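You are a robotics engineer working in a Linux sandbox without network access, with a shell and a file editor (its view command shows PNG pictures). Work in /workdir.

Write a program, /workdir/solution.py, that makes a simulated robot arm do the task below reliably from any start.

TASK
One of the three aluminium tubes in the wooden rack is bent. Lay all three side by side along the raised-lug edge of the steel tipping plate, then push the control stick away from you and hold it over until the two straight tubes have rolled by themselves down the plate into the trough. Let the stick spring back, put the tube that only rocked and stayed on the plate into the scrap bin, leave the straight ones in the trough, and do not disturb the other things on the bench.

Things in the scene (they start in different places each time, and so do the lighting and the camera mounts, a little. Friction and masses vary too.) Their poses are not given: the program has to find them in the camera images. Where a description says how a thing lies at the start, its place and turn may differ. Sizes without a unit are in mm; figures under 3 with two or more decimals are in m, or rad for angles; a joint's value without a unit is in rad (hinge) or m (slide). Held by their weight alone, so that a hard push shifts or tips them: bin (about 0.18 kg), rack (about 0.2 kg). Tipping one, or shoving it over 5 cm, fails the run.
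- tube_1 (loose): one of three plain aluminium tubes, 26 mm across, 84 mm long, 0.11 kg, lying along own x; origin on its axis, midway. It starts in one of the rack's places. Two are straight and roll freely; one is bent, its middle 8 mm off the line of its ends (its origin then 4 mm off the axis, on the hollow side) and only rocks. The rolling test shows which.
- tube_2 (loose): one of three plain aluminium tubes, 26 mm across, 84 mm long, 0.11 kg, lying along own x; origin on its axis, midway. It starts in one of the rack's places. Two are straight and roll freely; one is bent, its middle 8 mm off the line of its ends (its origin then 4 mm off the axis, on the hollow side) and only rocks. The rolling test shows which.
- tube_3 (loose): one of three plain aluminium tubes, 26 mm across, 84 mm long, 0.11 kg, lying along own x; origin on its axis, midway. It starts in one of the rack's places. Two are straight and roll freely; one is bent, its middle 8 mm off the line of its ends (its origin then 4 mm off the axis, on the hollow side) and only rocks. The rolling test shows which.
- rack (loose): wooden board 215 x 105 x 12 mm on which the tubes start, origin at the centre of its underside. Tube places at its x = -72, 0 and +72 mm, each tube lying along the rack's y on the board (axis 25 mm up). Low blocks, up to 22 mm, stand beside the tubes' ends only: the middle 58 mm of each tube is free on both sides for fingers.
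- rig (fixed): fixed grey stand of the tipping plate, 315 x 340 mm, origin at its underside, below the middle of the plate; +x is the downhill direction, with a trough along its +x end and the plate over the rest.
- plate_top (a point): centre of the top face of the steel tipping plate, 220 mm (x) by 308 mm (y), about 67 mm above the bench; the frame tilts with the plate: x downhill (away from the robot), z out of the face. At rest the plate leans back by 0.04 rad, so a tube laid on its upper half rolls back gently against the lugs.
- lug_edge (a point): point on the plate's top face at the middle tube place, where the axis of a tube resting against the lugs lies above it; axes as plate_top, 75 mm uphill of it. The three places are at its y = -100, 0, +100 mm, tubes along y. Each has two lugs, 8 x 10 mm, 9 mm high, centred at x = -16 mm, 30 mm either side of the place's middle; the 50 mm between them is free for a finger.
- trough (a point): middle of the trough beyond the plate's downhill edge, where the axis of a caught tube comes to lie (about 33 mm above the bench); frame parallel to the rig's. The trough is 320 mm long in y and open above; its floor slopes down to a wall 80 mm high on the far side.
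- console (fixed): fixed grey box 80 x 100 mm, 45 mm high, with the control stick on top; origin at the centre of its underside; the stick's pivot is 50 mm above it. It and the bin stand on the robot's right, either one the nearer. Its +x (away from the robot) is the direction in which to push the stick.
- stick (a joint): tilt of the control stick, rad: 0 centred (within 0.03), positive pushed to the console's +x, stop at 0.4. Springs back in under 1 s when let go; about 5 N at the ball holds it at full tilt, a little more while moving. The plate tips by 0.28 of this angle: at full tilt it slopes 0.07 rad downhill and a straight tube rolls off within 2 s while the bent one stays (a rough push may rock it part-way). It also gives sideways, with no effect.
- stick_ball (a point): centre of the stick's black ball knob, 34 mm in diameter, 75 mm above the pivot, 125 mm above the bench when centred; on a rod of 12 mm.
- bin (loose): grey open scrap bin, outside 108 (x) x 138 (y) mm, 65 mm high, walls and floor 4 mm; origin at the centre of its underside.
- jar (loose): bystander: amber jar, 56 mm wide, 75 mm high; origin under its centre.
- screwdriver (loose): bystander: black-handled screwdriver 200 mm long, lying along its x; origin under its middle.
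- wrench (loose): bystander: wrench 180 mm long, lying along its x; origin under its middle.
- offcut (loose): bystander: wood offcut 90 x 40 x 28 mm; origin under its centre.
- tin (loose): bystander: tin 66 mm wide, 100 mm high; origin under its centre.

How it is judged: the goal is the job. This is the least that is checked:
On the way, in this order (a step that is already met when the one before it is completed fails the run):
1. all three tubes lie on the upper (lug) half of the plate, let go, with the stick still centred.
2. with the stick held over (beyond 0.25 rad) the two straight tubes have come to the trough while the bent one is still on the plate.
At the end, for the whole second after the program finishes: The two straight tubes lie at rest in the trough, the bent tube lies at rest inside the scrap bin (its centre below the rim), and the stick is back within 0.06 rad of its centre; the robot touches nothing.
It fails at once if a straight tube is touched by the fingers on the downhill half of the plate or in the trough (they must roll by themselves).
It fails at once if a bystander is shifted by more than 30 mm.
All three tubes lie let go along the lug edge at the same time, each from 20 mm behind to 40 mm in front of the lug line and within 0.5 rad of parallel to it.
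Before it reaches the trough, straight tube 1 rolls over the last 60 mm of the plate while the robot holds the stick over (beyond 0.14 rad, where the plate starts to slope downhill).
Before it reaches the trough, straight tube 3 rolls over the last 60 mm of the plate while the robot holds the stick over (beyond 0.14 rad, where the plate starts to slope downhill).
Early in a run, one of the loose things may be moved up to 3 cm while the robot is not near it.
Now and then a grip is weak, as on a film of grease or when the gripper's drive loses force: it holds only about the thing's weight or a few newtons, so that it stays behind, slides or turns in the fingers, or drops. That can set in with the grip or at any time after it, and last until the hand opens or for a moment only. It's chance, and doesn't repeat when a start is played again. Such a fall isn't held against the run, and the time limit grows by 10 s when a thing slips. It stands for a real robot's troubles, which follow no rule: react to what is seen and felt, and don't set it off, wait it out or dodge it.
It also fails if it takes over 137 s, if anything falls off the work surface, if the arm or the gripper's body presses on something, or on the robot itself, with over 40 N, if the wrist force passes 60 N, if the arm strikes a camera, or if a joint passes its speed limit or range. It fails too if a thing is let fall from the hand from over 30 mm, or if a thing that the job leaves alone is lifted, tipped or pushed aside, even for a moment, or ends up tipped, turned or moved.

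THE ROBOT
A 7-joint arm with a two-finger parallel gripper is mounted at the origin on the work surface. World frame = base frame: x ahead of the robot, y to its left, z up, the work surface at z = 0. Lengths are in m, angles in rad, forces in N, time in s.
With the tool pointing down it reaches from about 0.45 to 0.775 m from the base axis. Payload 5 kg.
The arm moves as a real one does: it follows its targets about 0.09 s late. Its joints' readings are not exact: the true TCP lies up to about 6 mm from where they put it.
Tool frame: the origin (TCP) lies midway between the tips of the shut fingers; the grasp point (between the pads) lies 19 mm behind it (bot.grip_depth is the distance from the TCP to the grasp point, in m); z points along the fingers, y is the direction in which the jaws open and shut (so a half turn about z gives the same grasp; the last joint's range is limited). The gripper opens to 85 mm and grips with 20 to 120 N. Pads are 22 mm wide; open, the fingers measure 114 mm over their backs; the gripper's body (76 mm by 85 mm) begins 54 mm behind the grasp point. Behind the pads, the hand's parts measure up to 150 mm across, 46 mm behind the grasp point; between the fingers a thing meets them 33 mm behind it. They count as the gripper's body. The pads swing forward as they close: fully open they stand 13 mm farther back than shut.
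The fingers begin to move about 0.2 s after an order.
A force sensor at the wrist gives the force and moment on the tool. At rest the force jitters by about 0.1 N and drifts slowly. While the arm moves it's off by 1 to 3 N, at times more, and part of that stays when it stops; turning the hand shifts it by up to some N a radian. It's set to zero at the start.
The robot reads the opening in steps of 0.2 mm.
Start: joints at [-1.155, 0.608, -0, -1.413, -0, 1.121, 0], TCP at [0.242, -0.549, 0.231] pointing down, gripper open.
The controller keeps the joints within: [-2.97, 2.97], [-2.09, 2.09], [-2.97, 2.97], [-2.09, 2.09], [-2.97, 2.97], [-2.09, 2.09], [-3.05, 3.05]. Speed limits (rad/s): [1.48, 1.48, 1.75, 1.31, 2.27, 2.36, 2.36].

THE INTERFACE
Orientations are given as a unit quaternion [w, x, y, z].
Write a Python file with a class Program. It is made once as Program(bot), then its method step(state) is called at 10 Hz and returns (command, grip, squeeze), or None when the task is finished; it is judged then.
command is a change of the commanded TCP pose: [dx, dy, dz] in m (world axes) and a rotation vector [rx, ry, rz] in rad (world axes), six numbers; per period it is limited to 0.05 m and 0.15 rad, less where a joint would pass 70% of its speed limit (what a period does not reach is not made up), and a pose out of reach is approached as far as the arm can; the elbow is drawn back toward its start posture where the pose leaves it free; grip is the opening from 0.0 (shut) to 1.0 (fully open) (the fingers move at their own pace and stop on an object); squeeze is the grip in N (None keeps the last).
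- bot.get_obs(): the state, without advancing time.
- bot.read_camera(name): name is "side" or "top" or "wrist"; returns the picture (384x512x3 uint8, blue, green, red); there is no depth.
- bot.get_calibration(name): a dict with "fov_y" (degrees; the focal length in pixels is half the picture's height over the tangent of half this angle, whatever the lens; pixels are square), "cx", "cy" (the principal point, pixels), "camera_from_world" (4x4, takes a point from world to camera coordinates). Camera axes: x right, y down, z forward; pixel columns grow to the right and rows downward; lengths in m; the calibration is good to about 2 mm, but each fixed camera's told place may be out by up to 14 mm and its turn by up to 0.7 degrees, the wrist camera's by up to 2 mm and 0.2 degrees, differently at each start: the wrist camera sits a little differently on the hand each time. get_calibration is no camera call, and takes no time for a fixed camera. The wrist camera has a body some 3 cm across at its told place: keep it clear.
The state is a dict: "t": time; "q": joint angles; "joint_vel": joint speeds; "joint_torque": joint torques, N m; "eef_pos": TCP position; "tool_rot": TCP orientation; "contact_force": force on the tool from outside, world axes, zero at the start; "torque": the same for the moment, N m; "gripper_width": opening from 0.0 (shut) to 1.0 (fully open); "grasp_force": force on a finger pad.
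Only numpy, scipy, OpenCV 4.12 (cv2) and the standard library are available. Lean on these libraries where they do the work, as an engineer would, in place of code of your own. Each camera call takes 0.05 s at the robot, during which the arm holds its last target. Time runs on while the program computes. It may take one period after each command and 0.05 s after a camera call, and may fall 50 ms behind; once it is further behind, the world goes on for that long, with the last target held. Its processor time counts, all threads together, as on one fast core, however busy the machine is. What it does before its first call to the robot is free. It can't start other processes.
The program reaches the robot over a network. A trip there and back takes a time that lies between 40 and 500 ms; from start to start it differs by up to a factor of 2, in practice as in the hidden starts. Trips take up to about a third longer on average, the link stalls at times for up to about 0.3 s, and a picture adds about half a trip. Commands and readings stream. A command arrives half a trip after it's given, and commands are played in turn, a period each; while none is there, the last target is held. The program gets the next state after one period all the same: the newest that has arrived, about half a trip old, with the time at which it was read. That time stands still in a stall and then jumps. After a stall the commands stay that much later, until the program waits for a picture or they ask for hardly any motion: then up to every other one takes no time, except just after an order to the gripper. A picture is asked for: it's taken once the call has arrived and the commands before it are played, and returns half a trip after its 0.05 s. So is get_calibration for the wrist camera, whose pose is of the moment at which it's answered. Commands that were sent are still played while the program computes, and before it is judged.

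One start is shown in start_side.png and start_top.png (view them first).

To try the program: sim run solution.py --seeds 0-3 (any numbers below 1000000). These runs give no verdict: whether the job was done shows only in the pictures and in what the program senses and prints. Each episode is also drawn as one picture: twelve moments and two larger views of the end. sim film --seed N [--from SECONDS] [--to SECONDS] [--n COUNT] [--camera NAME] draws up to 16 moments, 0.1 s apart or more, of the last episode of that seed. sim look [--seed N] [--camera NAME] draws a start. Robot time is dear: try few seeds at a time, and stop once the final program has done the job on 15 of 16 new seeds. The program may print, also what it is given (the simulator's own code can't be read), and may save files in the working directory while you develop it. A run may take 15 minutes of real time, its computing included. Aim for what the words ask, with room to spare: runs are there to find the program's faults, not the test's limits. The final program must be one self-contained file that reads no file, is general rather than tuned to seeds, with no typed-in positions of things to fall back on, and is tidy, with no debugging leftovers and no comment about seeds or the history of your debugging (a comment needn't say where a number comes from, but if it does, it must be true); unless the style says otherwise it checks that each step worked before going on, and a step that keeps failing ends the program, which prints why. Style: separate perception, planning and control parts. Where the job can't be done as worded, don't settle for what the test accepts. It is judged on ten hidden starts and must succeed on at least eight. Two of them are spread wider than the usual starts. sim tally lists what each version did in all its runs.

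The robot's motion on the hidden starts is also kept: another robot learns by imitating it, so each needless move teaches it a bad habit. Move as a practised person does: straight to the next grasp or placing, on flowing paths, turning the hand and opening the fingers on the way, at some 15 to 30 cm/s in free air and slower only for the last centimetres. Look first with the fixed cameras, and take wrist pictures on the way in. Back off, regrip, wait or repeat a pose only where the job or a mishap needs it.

View /workdir/start_side.png

View /workdir/start_top.png

```bash
cd /workdir; ls -la; sim --help; nproc; python3 -c "import cv2,scipy,numpy;print(cv2.__version__,scipy.__version__,numpy.__version__)"; pip list 2>/dev/null
```

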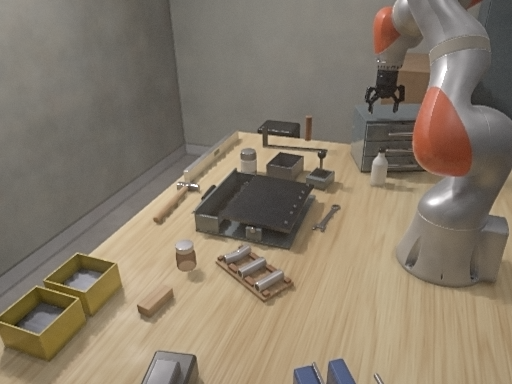

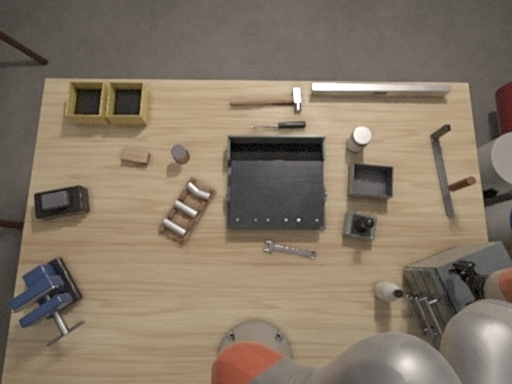

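```text
total 536
drwxr-xr-x  3 agent agent   4096 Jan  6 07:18 .
drwxr-xr-x 23 root  root    4096 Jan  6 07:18 ..
drwxr-xr-x  2 agent agent   4096 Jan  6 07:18 pics
-rw-r--r--  1 agent agent 255670 Jan  1  1970 start_side.png
-rw-r--r--  1 agent agent 274622 Jan  1  1970 start_top.png
usage: sim [-h] {run,look,film,tally} ...

positional arguments:
  {run,look,film,tally}

options:
  -h, --help            show this help message and exit
4
4.12.0 1.16.1 2.3.5
```

```bash
cd /workdir; sim run --help; sim look --help; sim film --help; sim tally; ls pics; time sim look --seed 1; ls pics
```

```text
usage: sim run [-h] [--seeds SEEDS] [--film] program

positional arguments:
  program

options:
  -h, --help     show this help message and exit
  --seeds SEEDS
  --film
usage: sim look [-h] [--seed SEED] [--camera CAMERA]

options:
  -h, --help       show this help message and exit
  --seed SEED
  --camera CAMERA
usage: sim film [-h] [--seed SEED] [--from START] [--to STOP] [--n N]
                [--camera CAMERA]

options:
  -h, --help       show this help message and exit
  --seed SEED
  --from START
  --to STOP
  --n N
  --camera CAMERA
no runs yet
picture: /workdir/pics/look_1.png
look_1.png

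real	0m1.846s
user	0m0.020s
sys	0m0.011s
```

View /workdir/pics/look_1.png

```bash
cd /workdir; for s in 0 2 3 4 5 6 7 8 9 10 11; do sim look --seed $s; done; sim look --seed 1 --camera wrist;sim look --seed 1 --camera top; file pics/*
```

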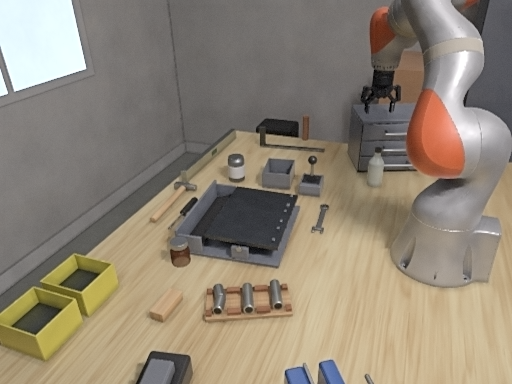

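```text
picture: /workdir/pics/look_2.png
picture: /workdir/pics/look_3.png
picture: /workdir/pics/look_4.png
picture: /workdir/pics/look_5.png
picture: /workdir/pics/look_6.png
picture: /workdir/pics/look_7.png
picture: /workdir/pics/look_8.png
picture: /workdir/pics/look_9.png
picture: /workdir/pics/look_10.png
picture: /workdir/pics/look_11.png
picture: /workdir/pics/look_12.png
picture: /workdir/pics/look_13.png
picture: /workdir/pics/look_14.png
bash: file: command not found
```

```bash
cd /workdir; mkdir -p dev; for s in 0 1 2 3 4 5 6 7 8 9 10 11; do sim look --seed $s --camera top; done >/dev/null; python3 -c "
import cv2,numpy as np
def m(ids,o):
    im=[cv2.imread(f'pics/look_{i}.png') for i in ids]
    print([i.shape for i in im])
    cv2.imwrite(o,np.vstack([np.hstack(im[i:i+3]) for i in range(0,12,3)]))
m(range(2,14),'dev/a.png');m(range(15,27),'dev/b.png')"
```

View /workdir/dev/a.png

View /workdir/dev/b.png

```text
[(384, 512, 3), (384, 512, 3), (384, 512, 3), (384, 512, 3), (384, 512, 3), (384, 512, 3), (384, 512, 3), (384, 512, 3), (384, 512, 3), (384, 512, 3), (384, 512, 3), (384, 512, 3)]
[(384, 512, 3), (384, 512, 3), (384, 512, 3), (384, 512, 3), (384, 512, 3), (384, 512, 3), (384, 512, 3), (384, 512, 3), (384, 512, 3), (384, 512, 3), (384, 512, 3), (384, 512, 3)]
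```

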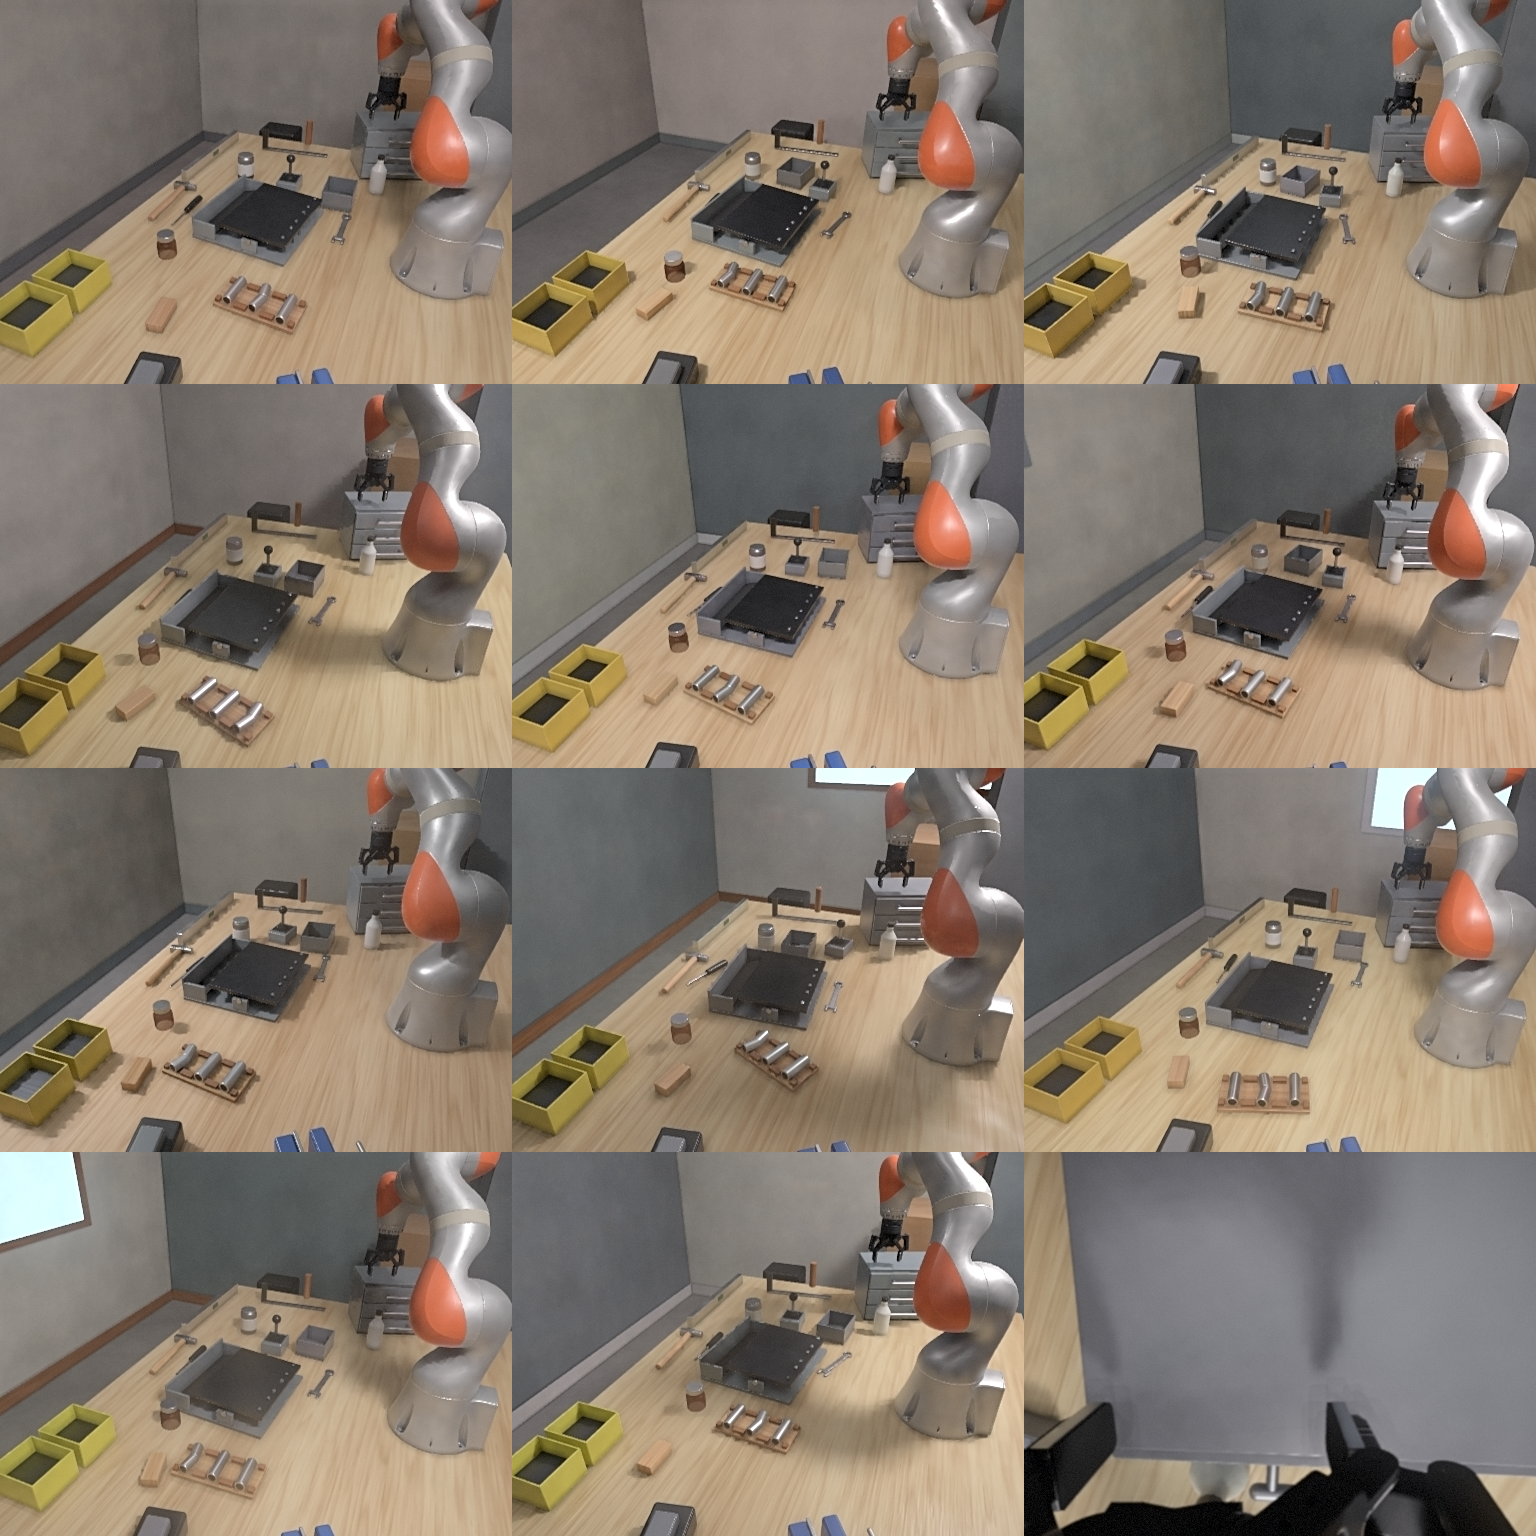

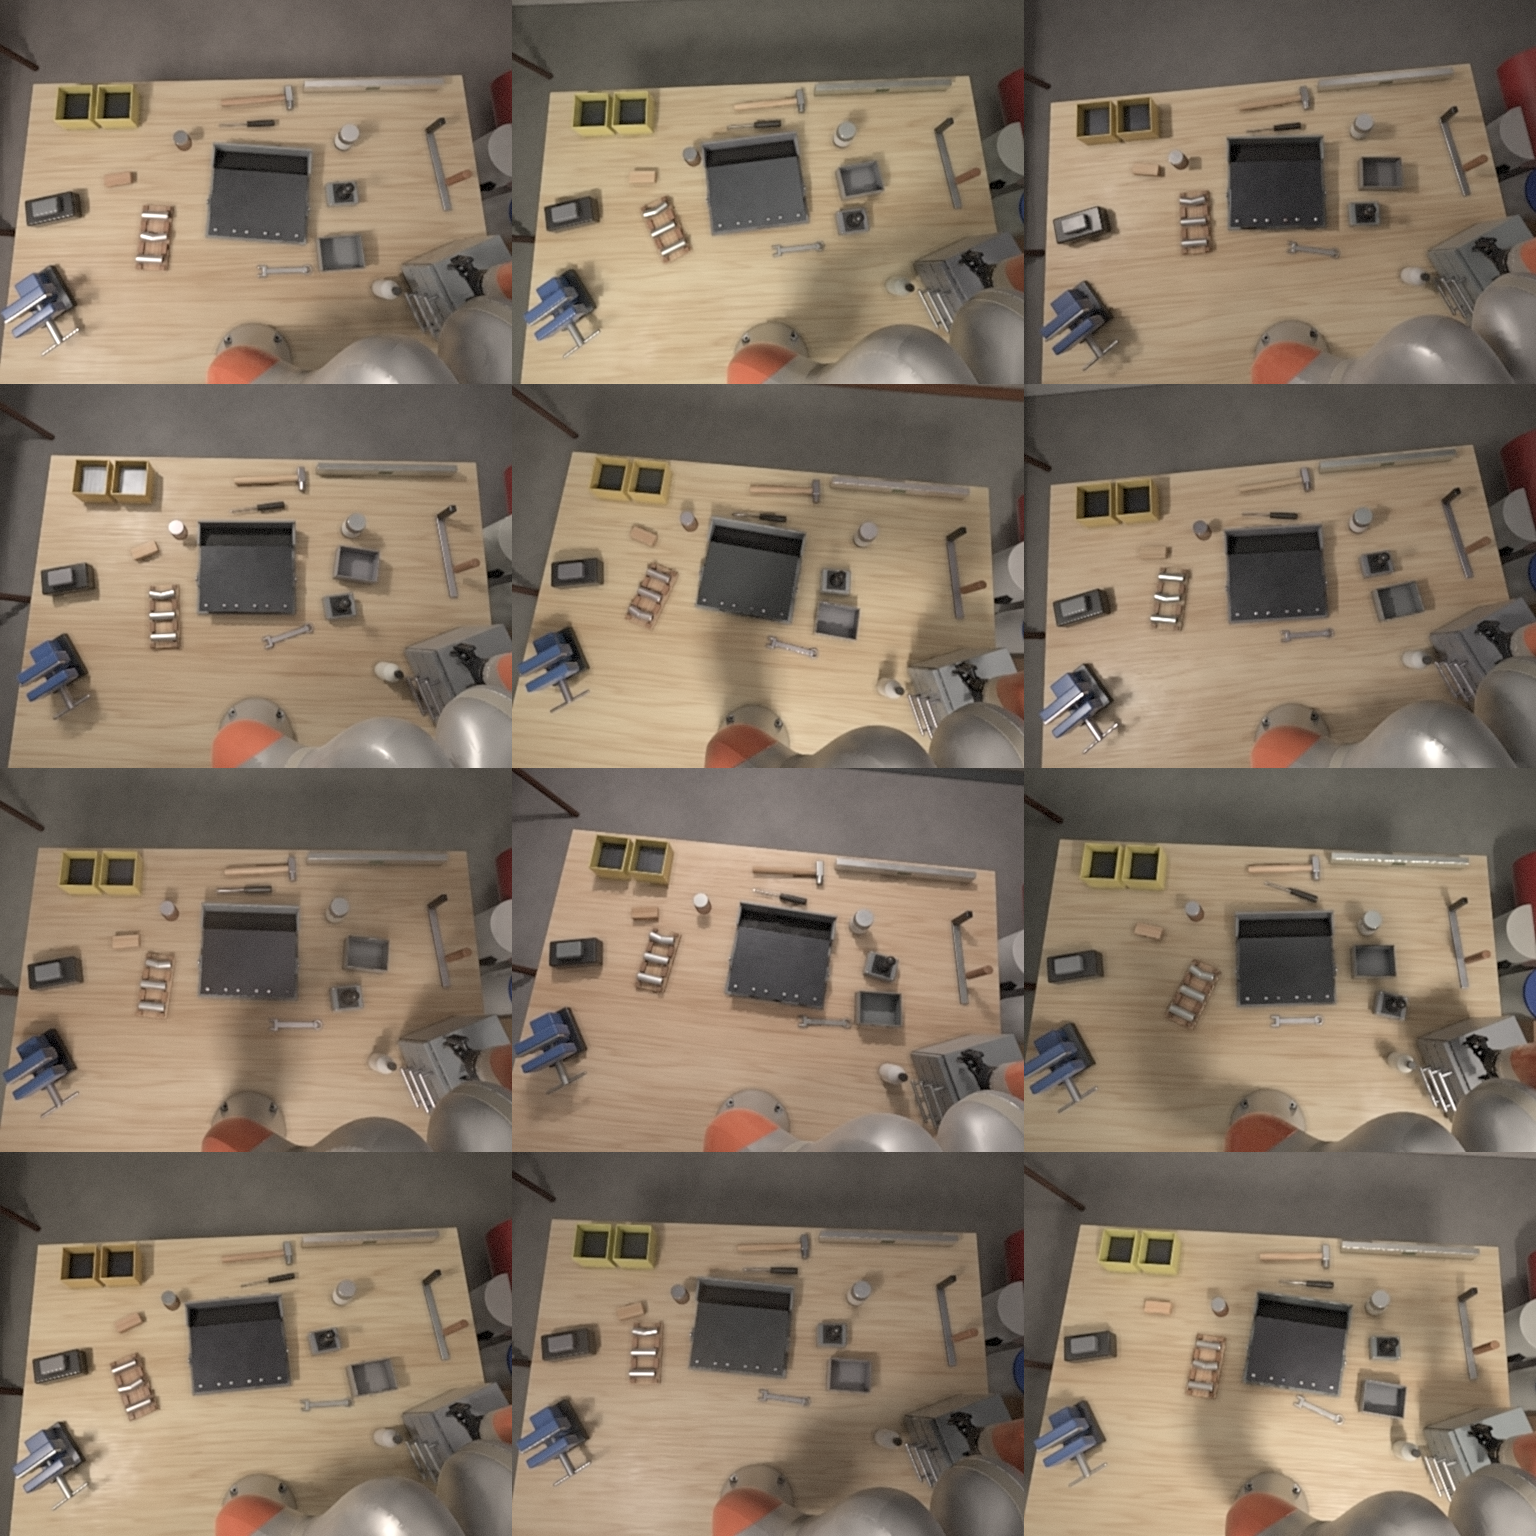

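```bash
cd /workdir; cat > dev/probe.py <<'E'
import numpy as np, pickle, time
class Program:
    def __init__(s,bot):
        s.bot=bot
        print(bot.grip_depth,[a for a in dir(bot) if a[0]!='_'])
    def step(s,st):
        np.set_printoptions(precision=4,suppress=True)
        d={'st':st}
        print(st)
        for c in ('top','side','wrist'):
            d[c]=(s.bot.read_camera(c),s.bot.get_calibration(c))
            print(c,d[c][1],np.linalg.inv(d[c][1]['camera_from_world']),s.bot.get_obs()['t'])
        pickle.dump(d,open(f'dev/probe_{time.time_ns()}.pkl','wb'))
        return None
E
time sim run dev/probe.py --seeds 0-1; ls dev pics
```

```text
seed 0: ran (3.73 s)
  peaks (forces smoothed over 0.04 s; joint_speed as a share of its limit): {'wrist_N': 0.03, 'joint_speed': 0.0}
  printed:
    0.0187 ['PlanningError', 'get_calibration', 'get_obs', 'grip_depth', 'read_camera']
    {'t': 0.0, 'q': array([-1.155 ,  0.6078,  0.    , -1.4132,  0.    ,  1.1206,  0.    ]), 'joint_vel': array([-0.0032, -0.0011, -0.0029,  0.0001,  0.0016,  0.005 ,  0.0005]), 'joint_torque': array([ -0.0065, -58.5149,  -0.5035,  23.8485,  -0.6433,   0.0037,
             0.0062]), 'eef_pos': array([ 0.2423, -0.5489,  0.2313]), 'tool_rot': array([-0.    ,  0.8378, -0.5459, -0.    ]), 'contact_force': array([0., 0., 0.]), 'torque': array([-0.0045, -0.0029, -0.0067]), 'grasp_force': 0.0, 'gripper_width': 1.0009953161592504}
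    top {'fov_y': 56.622925946460995, 'cx': 256.36979339902445, 'cy': 187.79009401126214, 'camera_from_world': array([[-0.0312, -0.9995, -0.0028, -0.0048],
           [-0.978 ,  0.0311, -0.2061,  0.561 ],
           [ 0.2061, -0.0037, -0.9785,  1.127 ],
           [ 0.    ,  0.    ,  0.    ,  1.    ]])} [[-0.0312 -0.978   0.2061  0.3162]
     [-0.9995  0.0311 -0.0037 -0.0181]
     [-0.0028 -0.2061 -0.9785  1.2185]
     [ 0.      0.      0.      1.    ]] 0.4833
    side {'fov_y': 49.74235558589644, 'cx': 256.3291931409055, 'cy': 198.1638498249342, 'camera_from_world': array([[-0.9265, -0.3757,  0.0205,  0.4994],
           [-0.2026,  0.4521, -0.8687,  0.1919],
           [ 0.3171, -0.809 , -0.495 ,  1.1714],
           [ 0.    ,  0.    ,  0.    ,  1.    ]])} [[-0.9265 -0.2026  0.3171  0.1302]
     [-0.3757  0.4521 -0.809   1.0485]
     [ 0.0205 -0.8687 -0.495   0.7363]
     [ 0.      0.      0.      1.    ]] 1.2
    wrist {'fov_y': 57.69684431119529, 'cx': 255.04738992400843, 'cy': 195.600992362937, 'camera_from_world': array([[-0.9148, -0.404 ,  0.    , -0.0223],
           [-0.3904,  0.884 ,  0.2571,  0.5471],
           [-0.1039,  0.2352, -0.9664,  0.5322],
           [ 0.    ,  0.    ,  0.    ,  1.    ]])} [[-0.9148 -0.3904 -0.1039  0.2484]
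     [-0.404   0.884   0.2352 -0.6178]
     [ 0.      0.2571 -0.9664  0.3737]
     [ 0.      0.      0.      1.    ]] 2.225
seed 1: ran (3.84 s)
  peaks (forces smoothed over 0.04 s; joint_speed as a share of its limit): {'wrist_N': 0.03, 'joint_speed': 0.0}
  printed:
    0.0187 ['PlanningError', 'get_calibration', 'get_obs', 'grip_depth', 'read_camera']
    {'t': 0.0, 'q': array([-1.155 ,  0.6078,  0.    , -1.4132,  0.    ,  1.1206, -0.    ]), 'joint_vel': array([-0.0027,  0.0001,  0.0034,  0.003 ,  0.002 ,  0.0025,  0.0014]), 'joint_torque': array([ -0.0056, -58.5081,  -0.5002,  23.8566,  -0.6373,   0.0063,
             0.0061]), 'eef_pos': array([ 0.2423, -0.5489,  0.2313]), 'tool_rot': array([-0.    ,  0.8378, -0.5459, -0.    ]), 'contact_force': array([0., 0., 0.]), 'torque': array([ 0.0066, -0.0152,  0.0045]), 'grasp_force': 0.0, 'gripper_width': 1.0009953161592504}
    top {'fov_y': 56.622925946460995, 'cx': 256.36979339902445, 'cy': 187.79009401126214, 'camera_from_world': array([[-0.0398, -0.9991, -0.0148,  0.0252],
           [-0.9759,  0.042 , -0.2142,  0.5462],
           [ 0.2146,  0.0059, -0.9767,  1.1424],
           [ 0.    ,  0.    ,  0.    ,  1.    ]])} [[-0.0398 -0.9759  0.2146  0.2888]
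     [-0.9991  0.042   0.0059 -0.0045]
     [-0.0148 -0.2142 -0.9767  1.2332]
     [ 0.      0.      0.      1.    ]] 0.45
    side {'fov_y': 49.74235558589644, 'cx': 256.3291931409055, 'cy': 198.1638498249342, 'camera_from_world': array([[-0.9365, -0.3503, -0.0162,  0.506 ],
           [-0.1609,  0.4703, -0.8677,  0.1737],
           [ 0.3116, -0.81  , -0.4968,  1.1932],
           [ 0.    ,  0.    ,  0.    ,  1.    ]])} [[-0.9365 -0.1609  0.3116  0.13  ]
     [-0.3503  0.4703 -0.81    1.062 ]
     [-0.0162 -0.8677 -0.4968  0.7517]
     [ 0.      0.      0.      1.    ]] 1.1917
    wrist {'fov_y': 57.69684431119529, 'cx': 255.04738992400843, 'cy': 195.600992362937, 'camera_from_world': array([[-0.9148, -0.404 ,  0.    , -0.0223],
           [-0.3904,  0.884 ,  0.2571,  0.5471],
           [-0.1039,  0.2352, -0.9664,  0.5322],
           [ 0.    ,  0.    ,  0.    ,  1.    ]])} [[-0.9148 -0.3904 -0.1039  0.2484]
     [-0.404   0.884   0.2352 -0.6178]
     [ 0.      0.2571 -0.9664  0.3737]
     [ 0.      0.      0.      1.    ]] 2.35
2 run
dev:
a.png
b.png
probe.py
probe_1799219961736980653.pkl
probe_1799219961827741088.pkl

pics:
look_1.png
look_10.png
look_11.png
look_12.png
look_13.png
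look_14.png
look_15.png
look_16.png
look_17.png
look_18.png
look_19.png
look_2.png
look_20.png
look_21.png
look_22.png
look_23.png
look_24.png
look_25.png
look_26.png
look_3.png
look_4.png
look_5.png
look_6.png
look_7.png
look_8.png
look_9.png

real	0m3.702s
user	0m0.027s
sys	0m0.004s
```

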